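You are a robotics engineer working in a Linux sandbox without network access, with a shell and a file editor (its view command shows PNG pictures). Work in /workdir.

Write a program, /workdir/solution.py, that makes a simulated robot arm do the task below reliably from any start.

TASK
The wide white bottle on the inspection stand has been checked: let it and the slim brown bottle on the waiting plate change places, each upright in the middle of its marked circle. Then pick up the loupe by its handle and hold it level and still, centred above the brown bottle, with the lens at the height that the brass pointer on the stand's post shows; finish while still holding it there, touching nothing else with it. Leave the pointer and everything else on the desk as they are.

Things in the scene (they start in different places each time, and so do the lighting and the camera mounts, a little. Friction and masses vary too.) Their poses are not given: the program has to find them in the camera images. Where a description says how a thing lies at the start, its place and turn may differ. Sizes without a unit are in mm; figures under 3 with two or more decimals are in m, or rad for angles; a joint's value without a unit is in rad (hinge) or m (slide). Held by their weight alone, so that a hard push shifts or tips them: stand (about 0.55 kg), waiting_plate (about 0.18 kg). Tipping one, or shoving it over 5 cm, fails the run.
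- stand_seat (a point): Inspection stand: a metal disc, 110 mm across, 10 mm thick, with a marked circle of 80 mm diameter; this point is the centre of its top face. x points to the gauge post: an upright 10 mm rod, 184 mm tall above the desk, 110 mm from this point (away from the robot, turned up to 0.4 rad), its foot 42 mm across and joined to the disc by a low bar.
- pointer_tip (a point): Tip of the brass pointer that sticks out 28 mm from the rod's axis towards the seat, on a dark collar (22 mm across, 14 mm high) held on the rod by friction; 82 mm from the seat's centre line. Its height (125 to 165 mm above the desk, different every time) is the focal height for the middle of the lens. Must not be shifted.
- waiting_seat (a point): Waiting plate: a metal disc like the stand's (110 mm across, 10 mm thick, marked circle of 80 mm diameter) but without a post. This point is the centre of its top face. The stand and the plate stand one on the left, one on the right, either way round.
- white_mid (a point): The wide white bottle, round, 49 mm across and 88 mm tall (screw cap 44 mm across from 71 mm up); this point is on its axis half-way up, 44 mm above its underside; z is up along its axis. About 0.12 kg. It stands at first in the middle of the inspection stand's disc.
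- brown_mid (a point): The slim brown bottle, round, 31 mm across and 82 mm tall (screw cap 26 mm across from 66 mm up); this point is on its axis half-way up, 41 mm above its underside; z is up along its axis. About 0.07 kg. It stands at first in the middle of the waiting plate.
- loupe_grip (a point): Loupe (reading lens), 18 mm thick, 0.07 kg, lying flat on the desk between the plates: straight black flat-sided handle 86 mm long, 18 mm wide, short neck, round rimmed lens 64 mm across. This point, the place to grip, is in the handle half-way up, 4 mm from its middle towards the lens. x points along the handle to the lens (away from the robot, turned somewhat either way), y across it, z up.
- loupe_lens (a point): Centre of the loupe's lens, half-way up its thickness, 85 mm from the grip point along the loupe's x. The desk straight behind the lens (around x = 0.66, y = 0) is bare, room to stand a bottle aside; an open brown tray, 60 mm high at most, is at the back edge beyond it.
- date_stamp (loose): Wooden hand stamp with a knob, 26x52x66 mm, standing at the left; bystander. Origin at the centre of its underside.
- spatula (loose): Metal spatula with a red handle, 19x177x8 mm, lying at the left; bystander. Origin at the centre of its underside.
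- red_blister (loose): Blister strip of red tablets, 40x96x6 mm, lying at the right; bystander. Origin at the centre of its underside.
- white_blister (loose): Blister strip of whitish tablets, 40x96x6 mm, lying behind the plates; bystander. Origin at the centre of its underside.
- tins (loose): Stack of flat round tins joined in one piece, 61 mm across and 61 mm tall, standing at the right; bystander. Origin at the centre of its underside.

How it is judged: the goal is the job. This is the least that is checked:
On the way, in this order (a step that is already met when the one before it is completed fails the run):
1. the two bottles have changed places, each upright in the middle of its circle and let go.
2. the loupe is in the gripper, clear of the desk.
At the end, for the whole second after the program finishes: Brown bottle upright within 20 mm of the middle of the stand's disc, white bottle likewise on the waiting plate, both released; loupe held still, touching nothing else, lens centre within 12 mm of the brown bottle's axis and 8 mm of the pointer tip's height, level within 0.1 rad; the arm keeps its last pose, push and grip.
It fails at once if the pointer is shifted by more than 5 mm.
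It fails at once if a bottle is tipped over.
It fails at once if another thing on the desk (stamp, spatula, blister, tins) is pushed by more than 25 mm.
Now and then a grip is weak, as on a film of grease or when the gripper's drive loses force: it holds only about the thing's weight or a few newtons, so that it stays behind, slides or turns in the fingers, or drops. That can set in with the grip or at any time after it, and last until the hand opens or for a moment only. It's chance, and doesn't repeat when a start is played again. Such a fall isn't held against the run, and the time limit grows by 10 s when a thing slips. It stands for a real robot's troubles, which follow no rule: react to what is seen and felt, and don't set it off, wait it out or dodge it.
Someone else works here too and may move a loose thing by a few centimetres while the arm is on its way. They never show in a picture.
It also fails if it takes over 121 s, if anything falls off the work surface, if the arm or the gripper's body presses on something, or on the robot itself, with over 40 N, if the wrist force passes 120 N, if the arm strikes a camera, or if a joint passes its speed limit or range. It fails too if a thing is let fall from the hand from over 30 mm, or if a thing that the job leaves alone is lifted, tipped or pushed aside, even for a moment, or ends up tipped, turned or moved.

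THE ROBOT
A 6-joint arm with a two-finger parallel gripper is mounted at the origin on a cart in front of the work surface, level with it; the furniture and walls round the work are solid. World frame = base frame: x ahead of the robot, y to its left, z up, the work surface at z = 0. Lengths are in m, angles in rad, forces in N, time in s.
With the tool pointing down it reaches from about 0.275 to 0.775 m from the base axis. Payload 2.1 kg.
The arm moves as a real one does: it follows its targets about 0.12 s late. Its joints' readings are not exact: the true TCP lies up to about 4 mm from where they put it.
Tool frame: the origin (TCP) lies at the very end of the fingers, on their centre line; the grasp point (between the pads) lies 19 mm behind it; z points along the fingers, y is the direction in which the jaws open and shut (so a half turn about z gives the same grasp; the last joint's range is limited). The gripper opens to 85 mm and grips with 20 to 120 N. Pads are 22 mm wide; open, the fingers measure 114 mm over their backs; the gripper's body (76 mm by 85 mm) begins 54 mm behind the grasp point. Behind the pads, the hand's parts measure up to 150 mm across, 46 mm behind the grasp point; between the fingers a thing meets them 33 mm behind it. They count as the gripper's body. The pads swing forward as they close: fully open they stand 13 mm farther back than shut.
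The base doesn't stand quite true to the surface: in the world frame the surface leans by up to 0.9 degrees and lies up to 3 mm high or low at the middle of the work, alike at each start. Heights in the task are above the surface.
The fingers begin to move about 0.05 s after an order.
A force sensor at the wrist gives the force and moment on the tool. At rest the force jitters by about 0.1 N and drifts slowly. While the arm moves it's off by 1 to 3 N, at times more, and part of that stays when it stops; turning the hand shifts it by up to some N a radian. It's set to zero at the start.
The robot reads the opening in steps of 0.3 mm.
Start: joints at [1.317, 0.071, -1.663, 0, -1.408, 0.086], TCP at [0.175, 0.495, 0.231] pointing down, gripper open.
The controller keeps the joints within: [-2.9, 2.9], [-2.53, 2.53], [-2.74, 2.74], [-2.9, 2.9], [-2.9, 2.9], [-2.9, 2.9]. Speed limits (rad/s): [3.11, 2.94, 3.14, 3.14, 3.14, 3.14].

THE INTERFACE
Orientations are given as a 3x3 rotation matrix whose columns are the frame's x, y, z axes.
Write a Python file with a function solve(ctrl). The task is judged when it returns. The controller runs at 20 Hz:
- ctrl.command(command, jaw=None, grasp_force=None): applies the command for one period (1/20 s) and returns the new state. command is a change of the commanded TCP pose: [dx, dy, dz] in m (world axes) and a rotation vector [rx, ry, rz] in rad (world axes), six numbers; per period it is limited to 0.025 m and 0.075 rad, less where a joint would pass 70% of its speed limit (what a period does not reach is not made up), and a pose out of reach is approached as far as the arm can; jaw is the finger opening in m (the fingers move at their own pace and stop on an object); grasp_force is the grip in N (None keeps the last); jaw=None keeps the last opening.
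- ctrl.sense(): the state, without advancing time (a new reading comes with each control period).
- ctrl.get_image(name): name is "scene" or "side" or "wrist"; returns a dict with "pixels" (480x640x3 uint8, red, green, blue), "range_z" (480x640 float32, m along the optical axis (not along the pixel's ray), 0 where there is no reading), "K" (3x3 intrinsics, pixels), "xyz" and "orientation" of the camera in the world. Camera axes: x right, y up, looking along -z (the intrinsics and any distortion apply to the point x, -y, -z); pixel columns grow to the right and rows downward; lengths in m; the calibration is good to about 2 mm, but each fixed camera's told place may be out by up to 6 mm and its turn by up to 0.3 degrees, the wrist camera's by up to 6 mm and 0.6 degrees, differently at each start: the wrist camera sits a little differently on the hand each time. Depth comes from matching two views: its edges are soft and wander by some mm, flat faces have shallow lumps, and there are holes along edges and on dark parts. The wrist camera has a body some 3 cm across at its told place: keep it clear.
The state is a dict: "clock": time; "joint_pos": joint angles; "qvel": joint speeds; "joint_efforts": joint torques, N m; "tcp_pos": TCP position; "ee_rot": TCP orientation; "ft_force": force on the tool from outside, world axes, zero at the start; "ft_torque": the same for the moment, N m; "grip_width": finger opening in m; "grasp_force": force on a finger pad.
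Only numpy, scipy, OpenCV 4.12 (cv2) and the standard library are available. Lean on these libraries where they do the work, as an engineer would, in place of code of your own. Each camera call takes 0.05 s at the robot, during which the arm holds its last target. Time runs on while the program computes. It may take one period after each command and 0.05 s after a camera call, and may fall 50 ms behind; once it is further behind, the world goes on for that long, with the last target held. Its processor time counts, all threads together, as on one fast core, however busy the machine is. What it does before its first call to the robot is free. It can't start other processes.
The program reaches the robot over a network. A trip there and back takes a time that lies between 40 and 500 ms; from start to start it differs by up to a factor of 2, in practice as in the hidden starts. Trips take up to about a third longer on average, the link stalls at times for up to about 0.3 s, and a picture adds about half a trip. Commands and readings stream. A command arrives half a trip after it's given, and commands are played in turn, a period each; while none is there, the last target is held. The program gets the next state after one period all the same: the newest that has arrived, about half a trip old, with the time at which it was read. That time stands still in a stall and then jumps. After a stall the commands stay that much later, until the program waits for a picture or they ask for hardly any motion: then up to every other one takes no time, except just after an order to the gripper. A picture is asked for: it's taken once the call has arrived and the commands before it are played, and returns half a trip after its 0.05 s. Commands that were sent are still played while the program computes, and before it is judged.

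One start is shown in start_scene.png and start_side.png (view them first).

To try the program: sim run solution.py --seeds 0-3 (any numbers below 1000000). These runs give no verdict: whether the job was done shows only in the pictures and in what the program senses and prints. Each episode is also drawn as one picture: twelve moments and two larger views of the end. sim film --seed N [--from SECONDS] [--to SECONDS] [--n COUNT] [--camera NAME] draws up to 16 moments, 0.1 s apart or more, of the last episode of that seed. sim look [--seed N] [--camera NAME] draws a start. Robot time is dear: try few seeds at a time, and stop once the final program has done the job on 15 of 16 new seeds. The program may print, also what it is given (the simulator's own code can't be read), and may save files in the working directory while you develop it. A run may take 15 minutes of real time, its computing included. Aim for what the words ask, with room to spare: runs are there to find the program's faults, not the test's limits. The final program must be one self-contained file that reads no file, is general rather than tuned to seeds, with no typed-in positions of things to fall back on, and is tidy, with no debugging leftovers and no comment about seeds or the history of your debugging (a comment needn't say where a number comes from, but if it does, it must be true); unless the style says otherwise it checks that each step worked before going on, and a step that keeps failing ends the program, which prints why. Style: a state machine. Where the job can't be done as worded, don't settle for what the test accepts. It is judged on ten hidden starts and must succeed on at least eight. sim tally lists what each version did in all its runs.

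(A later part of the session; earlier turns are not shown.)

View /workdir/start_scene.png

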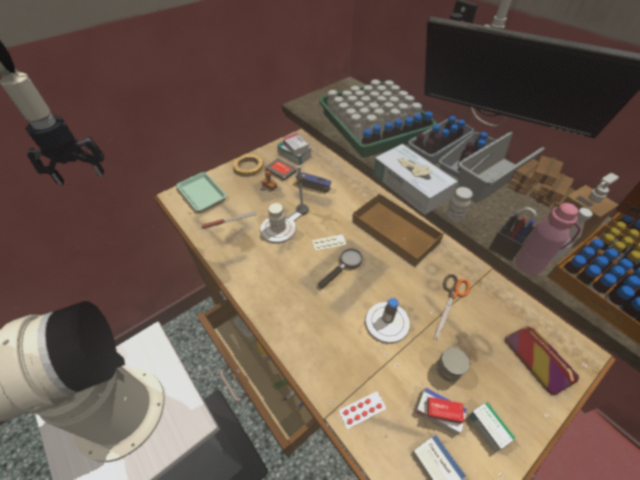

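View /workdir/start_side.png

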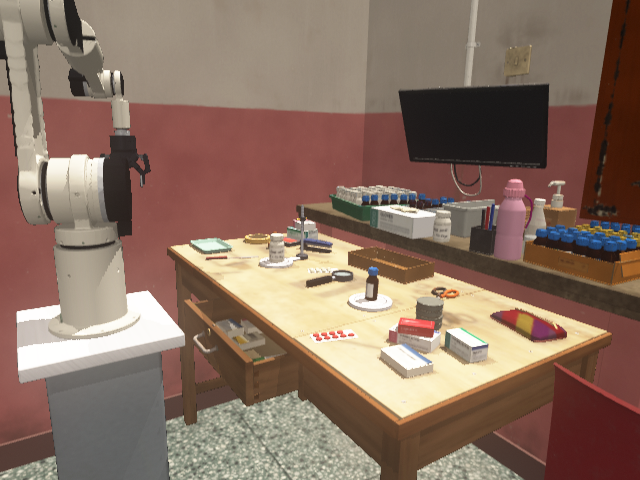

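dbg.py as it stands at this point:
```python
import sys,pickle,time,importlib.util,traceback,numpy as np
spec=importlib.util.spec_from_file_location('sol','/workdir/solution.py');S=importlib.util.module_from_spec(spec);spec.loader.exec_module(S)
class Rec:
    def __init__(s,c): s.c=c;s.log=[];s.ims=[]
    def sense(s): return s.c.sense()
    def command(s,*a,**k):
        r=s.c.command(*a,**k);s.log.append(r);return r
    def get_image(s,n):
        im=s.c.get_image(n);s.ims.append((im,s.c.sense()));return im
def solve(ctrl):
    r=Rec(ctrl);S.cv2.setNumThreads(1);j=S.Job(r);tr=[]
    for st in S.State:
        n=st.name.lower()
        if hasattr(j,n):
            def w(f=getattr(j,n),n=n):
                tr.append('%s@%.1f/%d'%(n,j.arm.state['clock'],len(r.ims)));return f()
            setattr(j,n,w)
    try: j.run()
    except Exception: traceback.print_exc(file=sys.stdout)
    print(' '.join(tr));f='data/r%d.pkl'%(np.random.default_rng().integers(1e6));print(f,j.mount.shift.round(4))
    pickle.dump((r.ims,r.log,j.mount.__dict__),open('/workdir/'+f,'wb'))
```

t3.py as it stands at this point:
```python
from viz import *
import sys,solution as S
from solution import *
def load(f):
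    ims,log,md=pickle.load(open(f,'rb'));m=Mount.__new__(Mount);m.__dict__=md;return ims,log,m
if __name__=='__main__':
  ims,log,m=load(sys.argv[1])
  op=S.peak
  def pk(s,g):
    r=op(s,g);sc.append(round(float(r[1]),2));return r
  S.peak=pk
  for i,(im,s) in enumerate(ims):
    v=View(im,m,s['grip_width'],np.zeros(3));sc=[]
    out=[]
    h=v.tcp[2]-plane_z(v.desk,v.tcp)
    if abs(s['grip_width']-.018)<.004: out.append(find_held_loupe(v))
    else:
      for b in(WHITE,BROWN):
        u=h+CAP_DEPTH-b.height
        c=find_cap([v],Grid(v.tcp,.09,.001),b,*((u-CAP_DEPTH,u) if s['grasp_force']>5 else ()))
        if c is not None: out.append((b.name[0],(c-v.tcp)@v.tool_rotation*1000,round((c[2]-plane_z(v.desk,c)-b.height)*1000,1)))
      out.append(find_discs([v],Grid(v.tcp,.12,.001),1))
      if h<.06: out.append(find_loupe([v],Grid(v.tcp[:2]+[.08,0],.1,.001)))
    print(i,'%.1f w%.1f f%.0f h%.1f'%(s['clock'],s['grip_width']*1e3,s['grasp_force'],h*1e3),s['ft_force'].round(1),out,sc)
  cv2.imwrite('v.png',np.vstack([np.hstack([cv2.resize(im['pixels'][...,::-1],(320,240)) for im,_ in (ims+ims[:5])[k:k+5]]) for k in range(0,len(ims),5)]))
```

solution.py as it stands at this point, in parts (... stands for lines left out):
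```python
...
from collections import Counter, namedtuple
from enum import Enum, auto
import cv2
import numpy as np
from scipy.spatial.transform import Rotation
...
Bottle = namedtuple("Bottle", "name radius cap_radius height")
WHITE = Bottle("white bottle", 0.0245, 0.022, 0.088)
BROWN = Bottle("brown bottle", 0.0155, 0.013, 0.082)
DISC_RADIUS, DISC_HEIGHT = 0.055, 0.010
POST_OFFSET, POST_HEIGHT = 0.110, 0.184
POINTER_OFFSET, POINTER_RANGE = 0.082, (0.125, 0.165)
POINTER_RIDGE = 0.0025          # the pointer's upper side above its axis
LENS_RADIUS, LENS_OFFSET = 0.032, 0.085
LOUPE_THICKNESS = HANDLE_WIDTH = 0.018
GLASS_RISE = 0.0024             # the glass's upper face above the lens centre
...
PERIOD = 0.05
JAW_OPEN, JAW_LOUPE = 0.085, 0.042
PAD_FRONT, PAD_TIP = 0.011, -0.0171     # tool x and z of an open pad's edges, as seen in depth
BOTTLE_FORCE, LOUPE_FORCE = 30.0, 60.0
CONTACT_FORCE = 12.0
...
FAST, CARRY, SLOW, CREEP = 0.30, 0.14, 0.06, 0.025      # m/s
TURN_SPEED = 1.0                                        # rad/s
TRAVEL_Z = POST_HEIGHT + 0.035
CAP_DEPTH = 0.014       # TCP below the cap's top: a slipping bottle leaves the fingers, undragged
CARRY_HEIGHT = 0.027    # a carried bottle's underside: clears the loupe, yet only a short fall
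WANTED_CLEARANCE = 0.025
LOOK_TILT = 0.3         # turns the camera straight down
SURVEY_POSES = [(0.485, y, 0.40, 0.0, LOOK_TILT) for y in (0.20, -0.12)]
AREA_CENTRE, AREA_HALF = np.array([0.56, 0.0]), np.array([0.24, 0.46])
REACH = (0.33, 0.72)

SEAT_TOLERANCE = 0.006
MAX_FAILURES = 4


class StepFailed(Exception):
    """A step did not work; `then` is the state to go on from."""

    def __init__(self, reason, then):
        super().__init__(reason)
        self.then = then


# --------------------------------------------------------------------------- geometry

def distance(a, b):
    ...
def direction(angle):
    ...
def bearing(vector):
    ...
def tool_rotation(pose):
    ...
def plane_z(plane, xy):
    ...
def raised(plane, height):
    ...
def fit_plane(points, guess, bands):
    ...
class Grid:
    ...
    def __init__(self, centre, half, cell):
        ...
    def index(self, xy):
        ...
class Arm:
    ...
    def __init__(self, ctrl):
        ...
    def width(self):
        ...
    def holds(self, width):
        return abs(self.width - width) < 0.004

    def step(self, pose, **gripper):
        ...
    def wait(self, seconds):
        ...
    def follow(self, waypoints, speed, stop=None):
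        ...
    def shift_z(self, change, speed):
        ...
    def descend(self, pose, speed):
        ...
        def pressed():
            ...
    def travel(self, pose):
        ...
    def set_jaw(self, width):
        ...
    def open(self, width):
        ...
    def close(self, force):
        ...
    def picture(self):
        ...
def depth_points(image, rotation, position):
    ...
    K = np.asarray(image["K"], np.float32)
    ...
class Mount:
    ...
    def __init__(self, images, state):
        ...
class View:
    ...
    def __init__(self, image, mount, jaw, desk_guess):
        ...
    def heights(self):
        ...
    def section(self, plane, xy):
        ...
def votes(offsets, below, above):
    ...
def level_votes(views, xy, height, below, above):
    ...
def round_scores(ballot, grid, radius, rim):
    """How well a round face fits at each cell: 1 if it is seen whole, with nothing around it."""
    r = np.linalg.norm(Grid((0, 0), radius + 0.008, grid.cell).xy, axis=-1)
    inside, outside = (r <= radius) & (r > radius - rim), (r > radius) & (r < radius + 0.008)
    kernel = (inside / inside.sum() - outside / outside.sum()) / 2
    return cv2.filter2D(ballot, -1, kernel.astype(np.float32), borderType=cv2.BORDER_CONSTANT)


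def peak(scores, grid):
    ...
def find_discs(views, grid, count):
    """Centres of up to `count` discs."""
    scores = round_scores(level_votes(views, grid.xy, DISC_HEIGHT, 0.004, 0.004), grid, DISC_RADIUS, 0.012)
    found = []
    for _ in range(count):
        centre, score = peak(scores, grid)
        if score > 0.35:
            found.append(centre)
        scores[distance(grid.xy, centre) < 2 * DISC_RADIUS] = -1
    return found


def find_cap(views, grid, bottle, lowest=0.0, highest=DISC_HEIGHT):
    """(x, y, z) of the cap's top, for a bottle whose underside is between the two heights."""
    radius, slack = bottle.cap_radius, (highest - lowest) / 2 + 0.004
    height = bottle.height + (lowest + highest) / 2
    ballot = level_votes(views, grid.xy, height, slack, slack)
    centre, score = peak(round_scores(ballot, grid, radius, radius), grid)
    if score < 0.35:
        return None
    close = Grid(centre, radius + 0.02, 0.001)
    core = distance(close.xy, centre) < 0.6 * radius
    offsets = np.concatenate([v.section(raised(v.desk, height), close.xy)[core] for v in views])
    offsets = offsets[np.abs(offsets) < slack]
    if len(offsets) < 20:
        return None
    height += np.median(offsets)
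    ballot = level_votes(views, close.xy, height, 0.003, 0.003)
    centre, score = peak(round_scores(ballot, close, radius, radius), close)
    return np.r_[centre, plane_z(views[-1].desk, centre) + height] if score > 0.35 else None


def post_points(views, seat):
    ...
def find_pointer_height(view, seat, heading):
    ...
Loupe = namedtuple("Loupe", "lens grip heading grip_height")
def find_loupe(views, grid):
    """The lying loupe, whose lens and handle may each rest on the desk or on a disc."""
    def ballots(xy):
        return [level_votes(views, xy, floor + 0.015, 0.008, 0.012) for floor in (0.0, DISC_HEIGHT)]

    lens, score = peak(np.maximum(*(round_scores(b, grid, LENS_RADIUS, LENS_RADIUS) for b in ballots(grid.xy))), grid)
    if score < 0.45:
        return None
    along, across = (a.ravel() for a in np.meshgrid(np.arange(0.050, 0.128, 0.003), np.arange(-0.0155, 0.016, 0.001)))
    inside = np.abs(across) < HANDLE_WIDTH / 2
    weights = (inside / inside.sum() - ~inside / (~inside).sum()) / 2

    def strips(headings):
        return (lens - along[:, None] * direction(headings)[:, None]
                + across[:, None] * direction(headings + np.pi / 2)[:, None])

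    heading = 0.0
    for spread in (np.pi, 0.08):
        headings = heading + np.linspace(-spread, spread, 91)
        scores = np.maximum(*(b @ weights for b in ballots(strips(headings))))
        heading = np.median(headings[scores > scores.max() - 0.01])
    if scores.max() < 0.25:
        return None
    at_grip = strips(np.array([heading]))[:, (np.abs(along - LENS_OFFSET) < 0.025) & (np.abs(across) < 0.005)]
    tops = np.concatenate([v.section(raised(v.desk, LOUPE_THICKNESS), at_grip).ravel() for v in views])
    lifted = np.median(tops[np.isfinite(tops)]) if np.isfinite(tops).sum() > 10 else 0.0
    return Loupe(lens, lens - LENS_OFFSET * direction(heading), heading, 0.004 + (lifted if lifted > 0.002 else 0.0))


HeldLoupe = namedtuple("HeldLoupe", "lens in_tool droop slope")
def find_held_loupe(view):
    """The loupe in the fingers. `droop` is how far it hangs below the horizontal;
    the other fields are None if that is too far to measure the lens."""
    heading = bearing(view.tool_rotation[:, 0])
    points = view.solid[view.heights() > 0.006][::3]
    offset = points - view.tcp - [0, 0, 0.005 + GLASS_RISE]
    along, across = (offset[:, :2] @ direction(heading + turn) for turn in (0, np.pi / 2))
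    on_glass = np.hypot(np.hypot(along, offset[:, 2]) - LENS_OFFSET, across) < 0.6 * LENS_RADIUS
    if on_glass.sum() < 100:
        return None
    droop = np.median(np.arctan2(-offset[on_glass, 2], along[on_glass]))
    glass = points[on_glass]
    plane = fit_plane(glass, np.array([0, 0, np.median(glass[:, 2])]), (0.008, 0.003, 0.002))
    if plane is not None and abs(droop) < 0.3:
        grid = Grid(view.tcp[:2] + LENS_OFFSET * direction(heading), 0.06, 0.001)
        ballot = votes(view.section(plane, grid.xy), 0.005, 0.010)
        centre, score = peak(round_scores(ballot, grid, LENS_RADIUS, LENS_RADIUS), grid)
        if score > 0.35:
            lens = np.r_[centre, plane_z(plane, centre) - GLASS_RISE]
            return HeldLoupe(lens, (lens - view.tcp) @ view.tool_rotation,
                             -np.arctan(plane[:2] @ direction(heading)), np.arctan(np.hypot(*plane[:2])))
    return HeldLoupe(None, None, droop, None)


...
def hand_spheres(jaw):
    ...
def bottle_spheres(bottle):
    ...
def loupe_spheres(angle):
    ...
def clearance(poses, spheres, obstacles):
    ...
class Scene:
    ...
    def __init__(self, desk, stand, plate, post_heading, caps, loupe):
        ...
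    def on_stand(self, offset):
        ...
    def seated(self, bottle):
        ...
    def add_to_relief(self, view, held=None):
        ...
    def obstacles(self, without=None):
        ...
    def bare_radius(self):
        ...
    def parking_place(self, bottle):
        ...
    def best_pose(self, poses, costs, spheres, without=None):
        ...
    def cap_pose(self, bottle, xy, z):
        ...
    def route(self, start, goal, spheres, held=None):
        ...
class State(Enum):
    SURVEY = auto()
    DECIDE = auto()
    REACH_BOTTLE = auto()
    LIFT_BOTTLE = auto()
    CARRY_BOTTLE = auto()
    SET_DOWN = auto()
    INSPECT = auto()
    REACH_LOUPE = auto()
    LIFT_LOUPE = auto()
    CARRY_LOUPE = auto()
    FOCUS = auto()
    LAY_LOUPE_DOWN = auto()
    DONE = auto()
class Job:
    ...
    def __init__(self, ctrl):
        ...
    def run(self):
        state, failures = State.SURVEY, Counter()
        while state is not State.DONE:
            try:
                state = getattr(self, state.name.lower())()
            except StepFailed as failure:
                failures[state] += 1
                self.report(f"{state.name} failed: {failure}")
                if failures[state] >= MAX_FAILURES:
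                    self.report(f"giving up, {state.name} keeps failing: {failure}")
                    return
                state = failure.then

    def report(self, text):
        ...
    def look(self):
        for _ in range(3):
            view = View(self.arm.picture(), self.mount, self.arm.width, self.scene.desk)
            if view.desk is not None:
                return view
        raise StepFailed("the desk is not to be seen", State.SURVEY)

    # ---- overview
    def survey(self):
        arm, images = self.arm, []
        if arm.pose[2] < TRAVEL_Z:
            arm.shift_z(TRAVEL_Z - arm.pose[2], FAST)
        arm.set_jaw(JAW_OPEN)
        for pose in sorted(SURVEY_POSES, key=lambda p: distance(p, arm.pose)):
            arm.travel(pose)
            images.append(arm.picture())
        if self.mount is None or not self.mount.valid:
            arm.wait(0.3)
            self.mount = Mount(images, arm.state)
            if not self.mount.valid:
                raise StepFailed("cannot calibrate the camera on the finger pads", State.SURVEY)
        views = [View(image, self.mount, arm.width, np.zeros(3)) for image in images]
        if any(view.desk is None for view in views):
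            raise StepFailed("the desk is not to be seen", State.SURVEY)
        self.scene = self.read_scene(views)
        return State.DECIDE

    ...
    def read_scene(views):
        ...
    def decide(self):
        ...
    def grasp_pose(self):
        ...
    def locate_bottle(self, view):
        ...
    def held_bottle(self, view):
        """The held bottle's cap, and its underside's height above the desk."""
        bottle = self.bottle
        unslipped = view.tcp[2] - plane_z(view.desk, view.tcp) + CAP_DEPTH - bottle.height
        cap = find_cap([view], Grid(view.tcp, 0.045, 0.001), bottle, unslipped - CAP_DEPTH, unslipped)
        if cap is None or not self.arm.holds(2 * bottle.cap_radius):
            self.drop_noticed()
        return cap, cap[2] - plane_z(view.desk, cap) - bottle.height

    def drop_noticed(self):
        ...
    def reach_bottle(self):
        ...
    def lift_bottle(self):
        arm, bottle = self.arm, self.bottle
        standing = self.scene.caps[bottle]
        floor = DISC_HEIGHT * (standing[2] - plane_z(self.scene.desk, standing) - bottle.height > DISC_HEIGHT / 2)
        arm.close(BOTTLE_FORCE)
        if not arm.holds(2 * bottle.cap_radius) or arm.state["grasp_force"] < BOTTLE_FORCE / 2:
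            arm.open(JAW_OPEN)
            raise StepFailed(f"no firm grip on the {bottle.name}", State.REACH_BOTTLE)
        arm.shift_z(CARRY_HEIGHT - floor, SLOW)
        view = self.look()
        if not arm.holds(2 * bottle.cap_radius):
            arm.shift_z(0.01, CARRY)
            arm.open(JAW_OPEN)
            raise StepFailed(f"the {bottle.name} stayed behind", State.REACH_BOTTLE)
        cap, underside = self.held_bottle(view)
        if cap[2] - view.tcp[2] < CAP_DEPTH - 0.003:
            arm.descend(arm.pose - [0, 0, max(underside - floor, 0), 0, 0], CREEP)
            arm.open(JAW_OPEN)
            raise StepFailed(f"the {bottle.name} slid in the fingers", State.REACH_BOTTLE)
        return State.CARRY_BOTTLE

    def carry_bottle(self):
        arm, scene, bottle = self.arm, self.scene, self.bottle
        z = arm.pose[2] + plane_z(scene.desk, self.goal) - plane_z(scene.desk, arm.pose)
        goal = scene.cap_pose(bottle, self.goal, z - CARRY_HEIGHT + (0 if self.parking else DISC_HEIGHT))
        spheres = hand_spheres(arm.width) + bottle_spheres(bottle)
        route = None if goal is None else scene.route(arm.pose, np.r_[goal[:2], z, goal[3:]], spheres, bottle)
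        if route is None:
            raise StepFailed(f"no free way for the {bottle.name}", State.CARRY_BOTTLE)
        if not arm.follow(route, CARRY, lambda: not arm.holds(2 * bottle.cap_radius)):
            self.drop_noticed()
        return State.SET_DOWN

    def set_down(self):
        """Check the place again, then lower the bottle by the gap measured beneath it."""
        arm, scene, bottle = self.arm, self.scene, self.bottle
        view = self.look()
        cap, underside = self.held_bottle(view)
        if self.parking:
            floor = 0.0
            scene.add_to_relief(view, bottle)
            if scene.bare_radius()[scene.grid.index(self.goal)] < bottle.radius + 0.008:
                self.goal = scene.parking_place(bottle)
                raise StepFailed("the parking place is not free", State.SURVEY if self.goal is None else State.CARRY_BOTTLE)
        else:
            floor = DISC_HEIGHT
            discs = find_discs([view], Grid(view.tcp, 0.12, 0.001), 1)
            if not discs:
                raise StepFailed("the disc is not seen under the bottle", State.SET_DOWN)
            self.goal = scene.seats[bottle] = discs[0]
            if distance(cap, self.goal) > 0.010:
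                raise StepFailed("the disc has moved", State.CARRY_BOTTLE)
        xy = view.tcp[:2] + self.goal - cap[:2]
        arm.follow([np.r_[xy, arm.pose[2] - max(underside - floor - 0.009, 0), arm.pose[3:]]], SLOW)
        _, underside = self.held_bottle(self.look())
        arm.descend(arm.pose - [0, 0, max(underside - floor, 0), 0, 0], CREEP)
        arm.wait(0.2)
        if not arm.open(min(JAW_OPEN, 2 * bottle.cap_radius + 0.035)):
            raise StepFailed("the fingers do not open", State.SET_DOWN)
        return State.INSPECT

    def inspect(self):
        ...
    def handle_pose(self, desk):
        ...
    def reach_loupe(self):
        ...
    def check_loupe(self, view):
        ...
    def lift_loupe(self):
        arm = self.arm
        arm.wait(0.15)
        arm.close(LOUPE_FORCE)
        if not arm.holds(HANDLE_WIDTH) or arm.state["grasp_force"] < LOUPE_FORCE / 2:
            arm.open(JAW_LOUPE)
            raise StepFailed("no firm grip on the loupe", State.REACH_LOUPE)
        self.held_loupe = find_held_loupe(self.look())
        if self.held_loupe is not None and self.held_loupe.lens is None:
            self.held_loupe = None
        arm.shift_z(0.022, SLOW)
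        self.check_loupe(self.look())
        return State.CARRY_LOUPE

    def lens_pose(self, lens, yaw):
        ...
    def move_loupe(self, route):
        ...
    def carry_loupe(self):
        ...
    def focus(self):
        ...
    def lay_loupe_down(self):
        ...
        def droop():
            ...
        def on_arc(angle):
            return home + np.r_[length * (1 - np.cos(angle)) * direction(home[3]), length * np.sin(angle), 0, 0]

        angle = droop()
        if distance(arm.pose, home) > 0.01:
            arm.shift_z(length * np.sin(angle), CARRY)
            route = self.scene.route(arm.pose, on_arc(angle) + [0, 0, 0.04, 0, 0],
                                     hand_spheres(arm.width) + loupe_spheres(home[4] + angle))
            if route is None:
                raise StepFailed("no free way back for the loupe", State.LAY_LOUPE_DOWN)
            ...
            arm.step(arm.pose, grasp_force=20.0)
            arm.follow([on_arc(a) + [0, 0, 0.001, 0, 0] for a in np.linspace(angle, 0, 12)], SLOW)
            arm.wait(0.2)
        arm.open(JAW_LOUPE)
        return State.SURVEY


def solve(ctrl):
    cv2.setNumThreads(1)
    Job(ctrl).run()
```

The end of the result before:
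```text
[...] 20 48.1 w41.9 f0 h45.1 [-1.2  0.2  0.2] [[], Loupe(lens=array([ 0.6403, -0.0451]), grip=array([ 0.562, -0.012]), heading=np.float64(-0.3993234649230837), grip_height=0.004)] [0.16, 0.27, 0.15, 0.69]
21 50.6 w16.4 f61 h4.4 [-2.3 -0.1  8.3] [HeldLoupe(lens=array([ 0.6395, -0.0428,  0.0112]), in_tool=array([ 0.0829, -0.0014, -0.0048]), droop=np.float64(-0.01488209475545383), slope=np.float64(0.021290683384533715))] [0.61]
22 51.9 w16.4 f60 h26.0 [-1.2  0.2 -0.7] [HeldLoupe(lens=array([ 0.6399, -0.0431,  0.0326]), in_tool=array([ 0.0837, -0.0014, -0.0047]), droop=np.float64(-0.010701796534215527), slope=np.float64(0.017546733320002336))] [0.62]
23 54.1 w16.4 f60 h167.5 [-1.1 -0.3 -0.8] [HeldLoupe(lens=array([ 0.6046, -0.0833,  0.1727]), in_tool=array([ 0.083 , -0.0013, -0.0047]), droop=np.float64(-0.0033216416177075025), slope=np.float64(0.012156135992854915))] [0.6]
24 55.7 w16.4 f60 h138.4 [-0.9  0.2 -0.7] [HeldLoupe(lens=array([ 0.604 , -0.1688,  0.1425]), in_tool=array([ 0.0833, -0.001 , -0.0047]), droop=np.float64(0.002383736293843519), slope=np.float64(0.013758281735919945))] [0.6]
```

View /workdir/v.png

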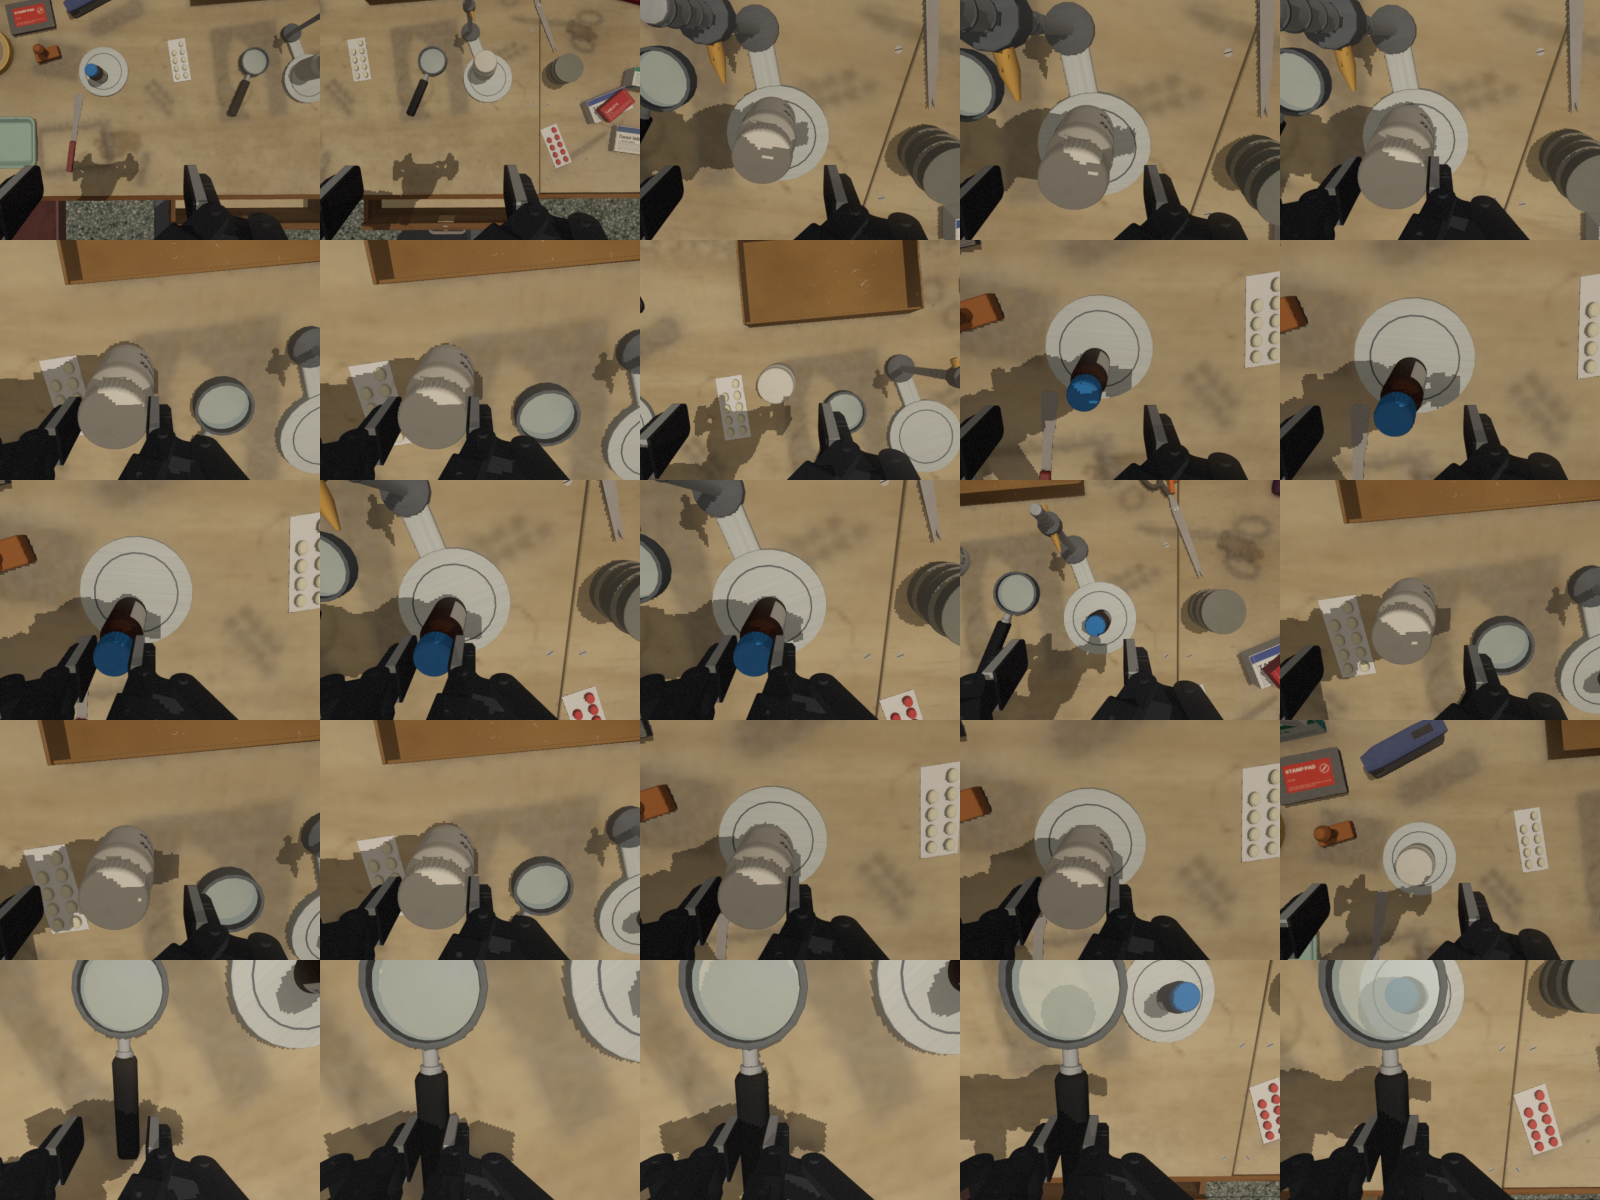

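```bash
cd /workdir; cat > ed.py <<'E'
s=open('solution.py').read()
def rep(a,b,n=1):
    global s
    assert s.count(a)==n,(a,s.count(a)); s=s.replace(a,b)
rep('''SURVEY_POSES = [(0.485, y, 0.40, 0.0, LOOK_TILT) for y in (0.20, -0.12)]''',
'''SURVEY_POSES = [(x, y, 0.40, 0.0, LOOK_TILT) for x, y in ((0.47, 0.22), (0.57, 0.03), (0.47, -0.14))]''')
rep('''`then` is the state to go on from."""

    def __init__(self, reason, then):''','''`then` is the state to go on from, by default the same again."""

    def __init__(self, reason, then=None):''')
rep("state = failure.then","state = failure.then or state")
rep('''        return abs(self.width - width) < 0.004
''','''        """Is something of this width still keeping the fingers apart?"""
        return self.width > width - 0.005

    def grips_firmly(self, width, force):
        return abs(self.width - width) < 0.004 and self.state["grasp_force"] > force / 2
''')
rep('''if not arm.holds(2 * bottle.cap_radius) or arm.state["grasp_force"] < BOTTLE_FORCE / 2:''','if not arm.grips_firmly(2 * bottle.cap_radius, BOTTLE_FORCE):')
rep('''if not arm.holds(HANDLE_WIDTH) or arm.state["grasp_force"] < LOUPE_FORCE / 2:''','if not arm.grips_firmly(HANDLE_WIDTH, LOUPE_FORCE):')
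rep('''1 if it is seen whole, with nothing around it."""''','''1 if it is seen whole, with nothing around it.
    Votes against count twice as much as votes for."""''')
rep('''    kernel = (inside / inside.sum() - outside / outside.sum()) / 2
    return cv2.filter2D(ballot, -1, kernel.astype(np.float32), borderType=cv2.BORDER_CONSTANT)
''','''    kernel = ((inside / inside.sum() - outside / outside.sum()) / 2).astype(np.float32)
    net, cast = (cv2.filter2D(b, -1, k, borderType=cv2.BORDER_CONSTANT)
                 for b, k in ((ballot, kernel), (np.abs(ballot), np.abs(kernel))))
    return 1.5 * net - 0.5 * cast
''')
rep("score > 0.35","score > MIN_SCORE",3);rep("score < 0.35","score < MIN_SCORE");rep("score < 0.45","score < 0.4")
rep("SEAT_TOLERANCE = 0.006\n","MIN_SCORE = 0.27        # of a round face's template match\nSEAT_TOLERANCE = 0.006\n")
rep("votes(view.section(plane, grid.xy), 0.005, 0.010)","votes(view.section(raised(plane, LOUPE_THICKNESS / 2 - GLASS_RISE), grid.xy), 0.011, 0.005)")
rep('''raise StepFailed("the desk is not to be seen", State.SURVEY)

    # ---- overview''','''raise StepFailed("the desk is not to be seen")

    # ---- overview''')
rep('''        for pose in sorted(SURVEY_POSES, key=lambda p: distance(p, arm.pose)):''','''        for pose in SURVEY_POSES[::1 if arm.pose[1] > 0 else -1]:''')
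rep('''        if cap is None or not self.arm.holds(2 * bottle.cap_radius):
            self.drop_noticed()
''','''        if not self.arm.holds(2 * bottle.cap_radius):
            self.drop_noticed()
        if cap is None:
            raise StepFailed(f"the {bottle.name} is not seen in the fingers")
''')
rep("arm.shift_z(CARRY_HEIGHT - floor, SLOW)","arm.shift_z(standing[2] - CAP_DEPTH + CARRY_HEIGHT - floor - arm.pose[2], SLOW)")
rep('''                self.goal = scene.parking_place(bottle)
                raise StepFailed("the parking place is not free", State.SURVEY if self.goal is None else State.CARRY_BOTTLE)
''','''                other_place = scene.parking_place(bottle)
                self.goal = self.goal if other_place is None else other_place
                raise StepFailed("the parking place is not free", State.CARRY_BOTTLE)
''')
rep("arm.shift_z(0.022, SLOW)","arm.follow([self.loupe_pose + [0, 0, 0.022, 0, 0]], SLOW)")
for st in('the disc is not seen under the bottle", State.SET_DOWN','the fingers do not open", State.SET_DOWN','{bottle.name}", State.CARRY_BOTTLE','way back for the loupe", State.LAY_LOUPE_DOWN'):
    rep(st,st.rsplit(',',1)[0])
open('solution.py','w').write(s)
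E
python3 ed.py
python3 - <<'E'
s=open('/workdir/dbg.py').read()
s=s.replace("    pickle.dump((r.ims,r.log,j.mount.__dict__),open('/workdir/'+f,'wb'))","""    for k in range(0,len(r.ims),25): pickle.dump((r.ims[k:k+25],r.log,j.mount.__dict__),open('/workdir/'+f+'.%d'%(k//25),'wb'))""")
s=s.replace("def solve(ctrl):","""_f=S.find_held_loupe
def fh(v):
    r=_f(v);print('   held',None if r is None else [None if x is None else np.round(x,4) for x in r[1:]]);return r
S.find_held_loupe=fh
def solve(ctrl):""")
open('/workdir/dbg.py','w').write(s)
s=open('/workdir/t3.py').read()
s=s.replace("ims,log,md=pickle.load(open(f,'rb'));","import glob;L=[pickle.load(open(g,'rb')) for g in sorted(glob.glob(f+'*'))];ims=sum((l[0] for l in L),[]);_,log,md=L[0];")
open('/workdir/t3.py','w').write(s)
E
python3 t3.py data/r692218.pkl | sed 's/np.float64//g;s/array//g' | cut -c1-230; sim run dbg.py --seeds 0,2,3,4
```

```text
0 2.4 w85.0 f0 h396.9 [-1.3  0.2 -0.3] [[]] [0.13, 0.2, -0.0]
1 4.5 w85.0 f0 h399.3 [-1.3  0.1 -0.2] [[([ 0.6037, -0.1672])]] [0.13, 0.2, 0.41]
2 7.2 w85.0 f0 h110.8 [-0.9 -0.   0.1] [('w', ([ 1.7957,  1.7307, 12.6247]), (10.2)), [([ 0.6045, -0.1688])]] [0.78, 0.81, 0.25, 0.6]
3 8.6 w85.0 f0 h84.3 [-1.  -0.   0.1] [('w', ([ -0.2417,  -0.0531, -13.8218]), (10.1)), [([ 0.6048, -0.1692])]] [0.76, 0.84, 0.28, 0.54]
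4 10.5 w42.5 f31 h101.2 [-0.7 -0.1 -1.3] [('w', ([  0.7992,  -1.2939, -13.5578]), (26.7)), [([ 0.6045, -0.1692])]] [0.49, 0.62, 0.19, 0.46]
5 13.7 w42.5 f31 h102.2 [-0.9 -0.  -1.3] [('w', ([  0.5716,  -0.7581, -13.5519]), (27.8)), []] [0.5, 0.61, 0.19, 0.06]
6 14.9 w42.5 f31 h83.3 [-0.9  0.1 -1.3] [('w', ([  0.8046,  -1.0949, -13.5158]), (8.8)), []] [0.5, 0.62, 0.19, 0.07]
7 17.8 w79.1 f0 h213.8 [-1.2  0.1 -0.2] [('w', ([-38.8192,   0.0667, 119.8186]), (-0.1)), []] [0.73, 0.75, 0.25, 0.16]
8 20.0 w85.0 f0 h106.8 [-1.1 -0.  -0.1] [('b', ([ 0.7375,  2.2558, 14.9708]), (9.8)), [([0.6179, 0.2943])]] [0.13, 0.83, 0.69, 0.77]
9 21.4 w85.0 f0 h78.0 [-1.  -0.1  0. ] [('b', ([  0.0539,   1.3454, -13.8693]), (9.8)), [([0.6179, 0.2939])]] [0.12, 0.77, 0.74, 0.77]
10 23.6 w24.3 f29 h94.9 [-0.9  0.1 -0.6] [('b', ([  0.3107,  -0.6687, -13.6077]), (26.5)), [([0.6178, 0.2944])]] [0.3, 0.16, 0.38, 0.44, 0.7]
11 28.3 w24.3 f29 h92.8 [-0.8 -0.1 -0.6] [('b', ([  0.6494,  -0.1578, -13.75  ]), (24.6)), [([ 0.6043, -0.1692])]] [0.3, 0.16, 0.39, 0.42, 0.58]
12 29.4 w24.3 f29 h88.0 [-0.9  0.2 -0.5] [('b', ([  0.3378,  -1.0766, -13.7391]), (19.8)), [([ 0.6046, -0.1693])]] [0.31, 0.18, 0.38, 0.43, 0.58]
13 32.3 w60.9 f0 h216.2 [-1.2 -0.  -0.1] [('b', ([-38.3832,  -0.7726, 118.1124]), (10.0)), [([ 0.6049, -0.1684])]] [0.2, 0.87, 0.59, 0.72]
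14 34.5 w85.0 f0 h101.1 [-1.   0.   0.2] [('w', ([ 0.7193,  1.5367, 12.9374]), (0.1)), []] [0.78, 0.81, 0.26, 0.15]
15 35.8 w85.0 f0 h74.2 [-1.  -0.   0.2] [('w', ([ -0.2298,   0.6294, -13.84  ]), (0.1)), []] [0.79, 0.85, 0.25, 0.14]
16 38.0 w42.5 f31 h101.1 [-0.9 -0.  -1.3] [('w', ([  0.4363,  -0.6153, -13.6047]), (26.7)), []] [0.49, 0.62, 0.18, 0.06]
17 41.5 w42.5 f31 h101.5 [-1.2 -0.  -0.9] [('w', ([  0.2925,  -0.6978, -13.6628]), (27.2)), [([0.6179, 0.2943])]] [0.49, 0.61, 0.19, 0.64]
18 42.6 w42.5 f31 h93.9 [-0.9  0.1 -1.1] [('w', ([  0.6404,  -1.095 , -13.6614]), (19.6)), [([0.6182, 0.2942])]] [0.49, 0.62, 0.18, 0.63]
19 45.5 w79.1 f0 h212.8 [-0.9  0.  -0. ] [('w', ([-34.8729,  -0.9097, 109.2978]), (10.1)), [([0.6179, 0.2953])]] [0.86, 0.73, 0.25, 0.85]
20 48.1 w41.9 f0 h45.1 [-1.2  0.2  0.2] [[], Loupe(lens=([ 0.6407, -0.0449]), grip=([ 0.5622, -0.0121]), heading=(-0.39576790936752815), grip_height=0.004)] [0.13, 0.22, 0.13, 0.66]
21 50.6 w16.4 f61 h4.4 [-2.3 -0.1  8.3] [HeldLoupe(lens=([ 0.6411, -0.0453,  0.0112]), in_tool=([ 0.0853,  0.0003, -0.0048]), droop=(-0.01488209475545383), slope=(0.021290683384533715))] [0.58]
22 51.9 w16.4 f60 h26.0 [-1.2  0.2 -0.7] [HeldLoupe(lens=([ 0.6414, -0.0455,  0.0326]), in_tool=([ 0.086 ,  0.0002, -0.0047]), droop=(-0.010701796534215527), slope=(0.017546733320002336))] [0.58]
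23 54.1 w16.4 f60 h167.5 [-1.1 -0.3 -0.8] [HeldLoupe(lens=([ 0.6071, -0.0847,  0.1727]), in_tool=([ 0.0855,  0.0002, -0.0047]), droop=(-0.0033216416177075025), slope=(0.012156135992854915))] [0.56]
24 55.7 w16.4 f60 h138.4 [-0.9  0.2 -0.7] [HeldLoupe(lens=([ 0.6067, -0.1701,  0.1425]), in_tool=([ 0.0859,  0.0003, -0.0047]), droop=(0.002383736293843519), slope=(0.013758281735919945))] [0.57]
seed 0: ran (65.14 s, 1.22 s of it while the program computed)
  peaks (forces smoothed over 0.04 s; joint_speed as a share of its limit): {'wrist_N': 11.99, 'joint_speed': 0.35}
  printed:
     20.1 s  white bottle stood aside
     34.8 s  brown bottle stands 2.1 mm from the middle of its circle
     34.8 s  pointer at 147.6 mm
     48.6 s  white bottle stands 2.6 mm from the middle of its circle
     53.5 s  LIFT_LOUPE failed: no firm grip on the loupe
       held [array([ 0.0856,  0.0004, -0.0054]), np.float64(-0.0146), np.float64(0.021)]
       held [array([ 0.086 , -0.0001, -0.003 ]), np.float64(-0.021), np.float64(0.0238)]
       held [array([ 0.0861, -0.0002, -0.0031]), np.float64(0.0001), np.float64(0.0115)]
       held [array([ 0.0861, -0.0002, -0.0031]), np.float64(-0.0025), np.float64(0.0102)]
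     63.6 s  done: lens 0.2 mm off the bottle's axis, +0.3 mm from the pointer's height, tilted 0.010 rad
    survey@0.0/0 decide@6.3/3 reach_bottle@6.3/3 lift_bottle@11.0/5 carry_bottle@13.2/6 set_down@15.1/6 inspect@18.6/8 decide@20.1/9 reach_bottle@20.1/9 lift_bottle@23.9/11 carry_bottle@26.4/12 set_down@29.8/12 inspect@33.3/14 decide@34.8/15 reach_bottle@34.8/15 lift_bottle@38.5/17 carry_bottle@40.9/18 set_down@43.5/18 inspect@47.0/20 decide@48.6/21 reach_loupe@48.6/21 lift_loupe@51.8/22 reach_loupe@53.5/22 lift_loupe@55.8/23 carry_loupe@58.8/25 focus@61.8/26
    data/r106155.pkl [ 0.0029 -0.0021  0.0026]
seed 2: ran (78.06 s, 1.82 s of it while the program computed)
  peaks (forces smoothed over 0.04 s; joint_speed as a share of its limit): {'wrist_N': 11.75, 'joint_speed': 0.31}; upsets: ['loupe was moved 19 mm at 14.8 s']
  printed:
     20.5 s  white bottle stood aside
     35.7 s  brown bottle stands 1.1 mm from the middle of its circle
     35.7 s  pointer at 152.9 mm
     49.4 s  white bottle stands 2.2 mm from the middle of its circle
       held [array([ 0.0853,  0.0006, -0.006 ]), np.float64(-0.0191), np.float64(0.0194)]
     58.2 s  LIFT_LOUPE failed: the loupe slipped out of the fingers
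       held [array([ 0.0848,  0.0005, -0.0055]), np.float64(-0.0188), np.float64(0.0189)]
       held [array([ 0.085 ,  0.0006, -0.0054]), np.float64(-0.015), np.float64(0.0151)]
       held [array([ 0.0849,  0.0005, -0.0055]), np.float64(-0.0029), np.float64(0.0037)]
       held [array([ 0.0849,  0.0005, -0.0055]), np.float64(0.0029), np.float64(0.0045)]
     76.4 s  done: lens 0.3 mm off the bottle's axis, +0.3 mm from the pointer's height, tilted 0.004 rad
    survey@0.0/0 decide@6.4/3 reach_bottle@6.4/3 lift_bottle@11.4/5 carry_bottle@13.6/6 set_down@15.4/6 inspect@19.0/8 decide@20.5/9 reach_bottle@20.5/9 lift_bottle@24.2/11 carry_bottle@26.6/12 set_down@30.6/12 inspect@34.2/14 decide@35.7/15 reach_bottle@35.7/15 lift_bottle@39.7/17 carry_bottle@42.0/18 set_down@44.4/18 inspect@48.0/20 decide@49.4/21 reach_loupe@49.4/21 lift_loupe@55.2/23 survey@58.2/25 decide@64.6/28 reach_loupe@64.6/28 lift_loupe@68.9/29 carry_loupe@71.9/31 focus@74.7/32
    data/r302446.pkl [ 0.004  -0.0009 -0.0001]
seed 3: ran (64.27 s, 1.39 s of it while the program computed)
  peaks (forces smoothed over 0.04 s; joint_speed as a share of its limit): {'wrist_N': 12.94, 'joint_speed': 0.5}; upsets: ['loupe was moved 25 mm at 8.4 s']
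  printed:
     20.4 s  white bottle stood aside
     35.3 s  brown bottle stands 2.8 mm from the middle of its circle
     35.3 s  pointer at 151.4 mm
     48.9 s  white bottle stands 2.0 mm from the middle of its circle
       held [array([ 0.0851,  0.0007, -0.0054]), np.float64(-0.021), np.float64(0.0216)]
       held [array([ 0.0856,  0.0005, -0.0054]), np.float64(-0.0197), np.float64(0.0197)]
       held [array([ 0.0856,  0.0006, -0.0054]), np.float64(-0.0024), np.float64(0.005)]
       held [array([ 0.0854,  0.0005, -0.0054]), np.float64(0.0006), np.float64(0.0041)]
     62.7 s  done: lens 0.5 mm off the bottle's axis, -1.5 mm from the pointer's height, tilted 0.004 rad
    survey@0.0/0 decide@6.5/3 reach_bottle@6.5/3 lift_bottle@10.9/5 carry_bottle@13.2/6 set_down@15.1/6 inspect@18.8/8 decide@20.4/9 reach_bottle@20.4/9 lift_bottle@24.3/11 carry_bottle@26.7/12 set_down@30.0/12 inspect@33.7/14 decide@35.3/15 reach_bottle@35.3/15 lift_bottle@39.2/17 carry_bottle@41.6/18 set_down@43.7/18 inspect@47.4/20 decide@48.9/21 reach_loupe@48.9/21 lift_loupe@55.0/23 carry_loupe@58.2/25 focus@60.9/26
    data/r22326.pkl [-0.0011 -0.0005  0.0038]
seed 4: ran (60.09 s, 1.12 s of it while the program computed)
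  peaks (forces smoothed over 0.04 s; joint_speed as a share of its limit): {'wrist_N': 10.16, 'joint_speed': 0.32}
  printed:
     20.3 s  white bottle stood aside
     34.7 s  brown bottle stands 2.1 mm from the middle of its circle
     34.7 s  pointer at 162.9 mm
     47.6 s  white bottle stands 1.9 mm from the middle of its circle
       held [array([ 0.0854,  0.0003, -0.0056]), np.float64(-0.0237), np.float64(0.0243)]
       held [array([ 0.0857, -0.0001, -0.0055]), np.float64(-0.0201), np.float64(0.0202)]
       held [array([ 0.0854, -0.    , -0.0055]), np.float64(-0.0023), np.float64(0.0027)]
       held [array([ 0.0859,  0.0005, -0.0055]), np.float64(0.0001), np.float64(0.0032)]
     58.5 s  done: lens 0.8 mm off the bottle's axis, +0.5 mm from the pointer's height, tilted 0.003 rad
    survey@0.0/0 decide@6.2/3 reach_bottle@6.2/3 lift_bottle@11.3/5 carry_bottle@13.6/6 set_down@15.4/6 inspect@18.8/8 decide@20.3/9 reach_bottle@20.3/9 lift_bottle@24.1/11 carry_bottle@26.3/12 set_down@29.9/12 inspect@33.2/14 decide@34.7/15 reach_bottle@34.7/15 lift_bottle@38.2/17 carry_bottle@40.6/18 set_down@42.9/18 inspect@46.1/20 decide@47.6/21 reach_loupe@47.6/21 lift_loupe@51.1/22 carry_loupe@54.0/24 focus@57.0/25
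    data/r455190.pkl [-0.0013 -0.0001 -0.0047]
seed 0 drawn, picture: /workdir/pics/film_13_0.png
seed 2 drawn, picture: /workdir/pics/film_13_2.png
seed 3 drawn, picture: /workdir/pics/film_13_3.png
seed 4 drawn, picture: /workdir/pics/film_13_4.png
4 run
```

```bash
cd /workdir; cat > t4.py <<'E'
from t3 import *
ims,log,m=load(sys.argv[1]);a,b=map(float,sys.argv[2:4])
for s in log:
    if a<s['clock']<b: print('%.2f w%.1f g%.1f z%.1f'%(s['clock'],s['grip_width']*1e3,s['grasp_force'],s['tcp_pos'][2]*1e3),s['ft_force'].round(1),s['ft_torque'].round(3))
E
python3 t4.py data/r106155.pkl 51.8 59 | awk 'NR%2'; echo; python3 t4.py data/r302446.pkl 55.2 58.6; sim film --seed 2 --from 55.5 --to 58.8 --n 12 --camera wrist
```

```text
51.83 w41.9 g0.0 z16.9 [ 1.3 -1.5 -0.1] [-0.047 -0.029 -0.014]
51.92 w41.9 g0.0 z12.6 [ 0.7 -1.1 -0.3] [-0.045 -0.037 -0.013]
52.03 w41.9 g0.0 z7.7 [ 1.  -1.1  0. ] [-0.052 -0.037 -0.016]
52.14 w41.9 g0.0 z5.3 [ 1.2 -1.2 -0.1] [-0.047 -0.037 -0.009]
52.25 w41.9 g0.0 z5.1 [ 1.  -1.2 -0.1] [-0.044 -0.036 -0.013]
52.33 w40.7 g0.0 z5.1 [ 1.1 -1.2 -0.1] [-0.044 -0.046 -0.015]
52.42 w27.5 g0.0 z5.1 [ 1.  -1.3 -0.2] [-0.05  -0.036 -0.018]
52.55 w16.4 g60.7 z5.3 [-0.3  0.4  7.9] [ 0.349  0.215 -0.051]
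52.64 w16.4 g60.7 z5.3 [-0.4  0.3  8.2] [ 0.345  0.224 -0.05 ]
52.71 w16.4 g60.2 z5.3 [ 0.3 -0.7  4.6] [ 0.114  0.084 -0.057]
52.81 w17.9 g8.4 z5.3 [ 1.2 -1.2  0. ] [-0.016 -0.072 -0.01 ]
52.93 w17.9 g5.4 z5.2 [ 1.2 -1.2  0.2] [-0.024 -0.082 -0.018]
53.04 w17.9 g5.4 z5.2 [ 1.3 -1.2  0.2] [-0.022 -0.088 -0.017]
53.12 w17.9 g5.4 z5.2 [ 1.3 -1.1  0.4] [-0.029 -0.096 -0.018]
53.23 w17.9 g5.4 z5.2 [ 1.3 -1.2  0.4] [-0.024 -0.101 -0.02 ]
53.34 w16.4 g63.0 z5.3 [ 0.8 -1.4 13.5] [ 0.068  0.012 -0.012]
53.45 w27.2 g0.0 z5.0 [ 1.1 -1.1  0.5] [-0.031 -0.047 -0.015]
53.54 w40.7 g0.0 z5.0 [ 1.  -1.2  0.1] [-0.044 -0.04  -0.016]
53.61 w41.9 g0.0 z5.0 [ 1.  -1.1  0.1] [-0.044 -0.038 -0.011]
53.75 w41.9 g0.0 z5.0 [ 0.9 -1.2  0.1] [-0.049 -0.042 -0.011]
53.84 w41.9 g0.0 z5.0 [ 1.1 -1.1  0.1] [-0.042 -0.037 -0.011]
53.94 w41.9 g0.0 z5.0 [ 1.  -1.2  0.1] [-0.045 -0.038 -0.012]
54.04 w41.9 g0.0 z5.6 [ 0.9 -1.  -0.1] [-0.039 -0.04  -0.016]
54.14 w41.9 g0.0 z12.0 [ 0.7 -2.3 -0.9] [-0.042 -0.027 -0.015]
54.24 w41.9 g0.0 z26.8 [ 1.1 -1.   0.8] [-0.045 -0.033 -0.013]
54.34 w41.9 g0.0 z40.0 [ 1.3 -1.   0.8] [-0.048 -0.042 -0.016]
54.85 w41.9 g0.0 z43.2 [ 1.1 -1.3  0. ] [-0.045 -0.04  -0.013]
54.99 w41.9 g0.0 z43.2 [ 1.1 -1.1  0. ] [-0.037 -0.044 -0.012]
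55.08 w41.9 g0.0 z43.2 [ 1.  -1.1  0. ] [-0.041 -0.043 -0.014]
55.17 w41.9 g0.0 z43.2 [ 1.1 -1.2  0. ] [-0.048 -0.04  -0.016]
55.26 w41.9 g0.0 z42.5 [ 0.6 -1.2  0.3] [-0.046 -0.034 -0.014]
55.39 w41.9 g0.0 z38.6 [ 1.2 -1.2  1. ] [-0.051 -0.048 -0.014]
55.48 w41.9 g0.0 z33.8 [ 1.1 -1.3  0.6] [-0.047 -0.04  -0.013]
55.58 w41.9 g0.0 z27.0 [ 0.9 -1.3 -0.4] [-0.044 -0.035 -0.016]
55.68 w41.9 g0.0 z21.7 [ 0.9 -1.6  0.2] [-0.048 -0.034 -0.02 ]
55.78 w41.9 g0.0 z16.5 [ 0.7 -0.8 -0.2] [-0.048 -0.037 -0.018]
55.88 w41.9 g0.0 z11.5 [ 0.8 -0.9 -0.3] [-0.051 -0.04  -0.014]
55.98 w41.9 g0.0 z7.1 [ 0.5 -1.1 -0.2] [-0.042 -0.041 -0.009]
56.08 w41.9 g0.0 z5.3 [ 1.3 -1.3  0.1] [-0.047 -0.036 -0.014]
56.17 w41.9 g0.0 z5.2 [ 1.  -1.3  0. ] [-0.045 -0.044 -0.016]
56.29 w37.2 g0.0 z5.2 [ 1.  -1.3 -0.3] [-0.046 -0.041 -0.008]
56.38 w23.7 g0.0 z5.1 [ 1.1 -1.2 -0.1] [-0.049 -0.038 -0.018]
56.49 w16.4 g60.7 z5.4 [ 0.  -1.8  8.1] [-0.059  0.166 -0.046]
56.58 w16.4 g60.7 z5.4 [ 0.  -1.6  8. ] [-0.022  0.155 -0.048]
56.67 w16.4 g60.7 z5.4 [-0.  -1.5  8.1] [-0.022  0.156 -0.048]
56.79 w16.4 g60.7 z5.4 [ 0.  -1.5  8.1] [-0.025  0.163 -0.046]
56.89 w16.4 g60.7 z5.4 [-0.1 -1.5  8.1] [-0.018  0.15  -0.044]
57.42 w16.4 g60.5 z5.4 [ 0.7 -1.1  5.5] [ 0.049  0.015 -0.038]
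57.52 w17.9 g8.6 z5.3 [ 1.4 -1.3  0.3] [-0.024 -0.083 -0.015]
57.63 w17.9 g4.2 z5.3 [ 1.3 -1.3  0.3] [-0.037 -0.078 -0.02 ]
57.73 w17.9 g4.2 z5.3 [ 1.3 -1.3  0.4] [-0.032 -0.081 -0.019]
57.83 w17.9 g4.1 z5.3 [ 1.2 -1.4 -0.3] [-0.037 -0.069 -0.012]
57.90 w17.9 g3.9 z6.3 [ 1.2 -1.5 -0.9] [-0.023 -0.049 -0.013]
58.03 w16.1 g64.3 z11.7 [ 1.4 -1.  -0.6] [-0.029 -0.015 -0.013]
58.13 w16.1 g64.3 z17.8 [ 1.1 -1.1 -0.5] [-0.041 -0.015 -0.016]
58.21 w16.1 g64.4 z21.9 [ 0.8 -1.3 -0.1] [-0.035 -0.02  -0.016]
58.33 w16.1 g64.4 z26.1 [ 1.3 -0.7 -0.1] [-0.034 -0.016 -0.017]
58.87 w16.1 g64.4 z27.0 [ 1.3 -1.  -0.7] [-0.028 -0.018 -0.01 ]
58.92 w16.1 g64.4 z27.0 [ 1.2 -1.  -0.7] [-0.032 -0.019 -0.006]

55.21 w41.9 g0.0 z12.8 [-0.6 -0.5 -0.2] [-0.004 -0.003 -0.002]
55.26 w41.9 g0.0 z10.3 [-0.5 -0.5 -0.2] [-0.004  0.002 -0.004]
55.30 w41.9 g0.0 z8.7 [-0.7  0.2  0.2] [ 0.    -0.006 -0.009]
55.36 w41.9 g0.0 z7.0 [ 0.1 -0.5 -0.3] [-0.004 -0.01  -0.007]
55.40 w41.9 g0.0 z6.4 [-0.1 -0.3 -0.2] [-0.004 -0.005 -0.003]
55.43 w41.9 g0.0 z6.1 [-0.2  0.  -0.3] [-0.002 -0.009 -0.001]
55.51 w41.9 g0.0 z6.0 [-0.2 -0.2  0. ] [-0.003 -0.01  -0.004]
55.56 w41.9 g0.0 z6.0 [-0.2 -0.2 -0. ] [-0.002 -0.006  0.   ]
55.60 w41.9 g0.0 z6.0 [-0.1 -0.1 -0.1] [-0.006 -0.007 -0.006]
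55.66 w37.2 g0.0 z6.0 [-0.3 -0.2 -0.1] [-0.002 -0.01  -0.002]
55.70 w31.1 g0.0 z6.0 [-0.2 -0.2 -0. ] [ 0.    -0.006 -0.005]
55.75 w23.7 g0.0 z6.0 [-0.2 -0.2 -0.1] [-0.004 -0.002 -0.003]
55.80 w16.7 g49.0 z6.2 [-5.7  0.  17.4] [0.076 0.885 0.052]
55.85 w16.4 g61.5 z6.2 [-0.7 -0.8  7.9] [-0.116  0.133  0.016]
55.86 w16.4 g61.5 z6.2 [-0.8 -0.8  8.4] [-0.079  0.14   0.022]
55.86 w16.4 g61.5 z6.2 [-0.8 -0.8  8.4] [-0.079  0.14   0.022]
55.86 w16.4 g61.5 z6.2 [-0.8 -0.8  8.4] [-0.079  0.14   0.022]
56.02 w16.7 g48.4 z6.2 [ 0.2 -0.2 -0.1] [ 0.015 -0.046 -0.001]
56.09 w17.9 g3.7 z6.0 [-0.2 -0.2 -0.3] [-0.    -0.004 -0.007]
56.16 w17.9 g3.5 z6.1 [-0.1 -0.1  0.1] [ 0.014 -0.028 -0.012]
56.20 w17.9 g3.2 z6.1 [-0.1 -0.1  0.1] [ 0.009 -0.028 -0.009]
56.25 w17.9 g3.1 z6.0 [-0.  -0.2  0. ] [-0.001 -0.032 -0.006]
56.31 w17.9 g3.1 z6.1 [-0.1 -0.2  0. ] [ 0.008 -0.021 -0.008]
56.79 w17.9 g3.1 z5.9 [-0.1 -0.4  0.3] [-0.023 -0.025 -0.007]
56.84 w17.9 g3.1 z5.9 [ 0.  -0.3  0.3] [-0.02  -0.022 -0.013]
56.89 w17.9 g3.1 z5.9 [-0.  -0.3  0.3] [-0.021 -0.027 -0.01 ]
56.94 w17.9 g3.1 z5.9 [-0.1 -0.3  0.3] [-0.024 -0.024 -0.01 ]
56.97 w17.9 g3.1 z5.9 [-0.  -0.3  0.3] [-0.018 -0.025 -0.01 ]
57.03 w17.9 g3.1 z5.9 [-0.1 -0.2  0.4] [-0.02  -0.03  -0.013]
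57.09 w17.9 g3.1 z5.9 [-0.2 -0.4  0.3] [-0.023 -0.028 -0.009]
57.14 w17.9 g3.1 z5.9 [-0.1 -0.4  0.2] [-0.023 -0.029 -0.005]
57.19 w17.9 g3.0 z5.9 [ 0.2 -0.2 -0.5] [ 0.009 -0.046 -0.007]
57.24 w17.9 g2.9 z6.2 [-0.2 -0.4 -0.5] [ 0.004 -0.013 -0.007]
57.28 w17.9 g2.9 z7.1 [-0.2 -0.8 -0.7] [-0.004 -0.016 -0.01 ]
57.34 w17.9 g2.7 z9.1 [ 0.3 -0.5 -0.3] [-0.012 -0.008 -0.007]
57.36 w17.9 g2.6 z9.8 [ 0.4 -0.9 -0.2] [-0.011 -0.002 -0.011]
57.40 w17.9 g2.4 z11.8 [-0.  -0.4  0.1] [ 0.018  0.007 -0.003]
57.49 w17.9 g2.3 z16.7 [-0.3  0.4  0.3] [ 0.016 -0.001  0.002]
57.54 w17.9 g2.9 z19.5 [-0.6 -0.  -0.1] [ 0.014  0.001 -0.005]
57.58 w15.2 g0.0 z21.7 [-0.1  0.5  0.2] [ 0.018  0.001 -0.007]
57.62 w8.5 g0.0 z23.8 [-0.2 -0.4  0.6] [-0.003 -0.008 -0.006]
57.69 w0.3 g0.0 z26.2 [-0.  -0.2  0.3] [-0.003 -0.012 -0.007]
57.74 w0.0 g0.0 z27.3 [-0.4 -0.4  0.1] [-0.004 -0.003 -0.007]
58.28 w0.0 g0.0 z27.9 [-0.3 -0.1 -0.1] [-0.007 -0.005 -0.008]
58.34 w0.0 g0.0 z27.9 [-0.3 -0.2  0. ] [-0.002 -0.005 -0.003]
58.39 w0.0 g0.0 z27.9 [-0.4 -0.2  0.1] [-0.005 -0.004 -0.005]
58.43 w0.0 g0.0 z27.9 [-0.3 -0.2  0. ] [-0.006 -0.004 -0.006]
58.48 w0.0 g0.0 z27.9 [-0.4 -0.1 -0.1] [-0.004 -0.004 -0.002]
58.53 w0.0 g0.0 z27.9 [-0.3 -0.2  0.1] [-0.005 -0.006 -0.005]
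58.59 w0.0 g0.0 z27.9 [-0.  -0.  -0.2] [-0.003 -0.01  -0.002]
picture: /workdir/pics/part_1_2.png
```

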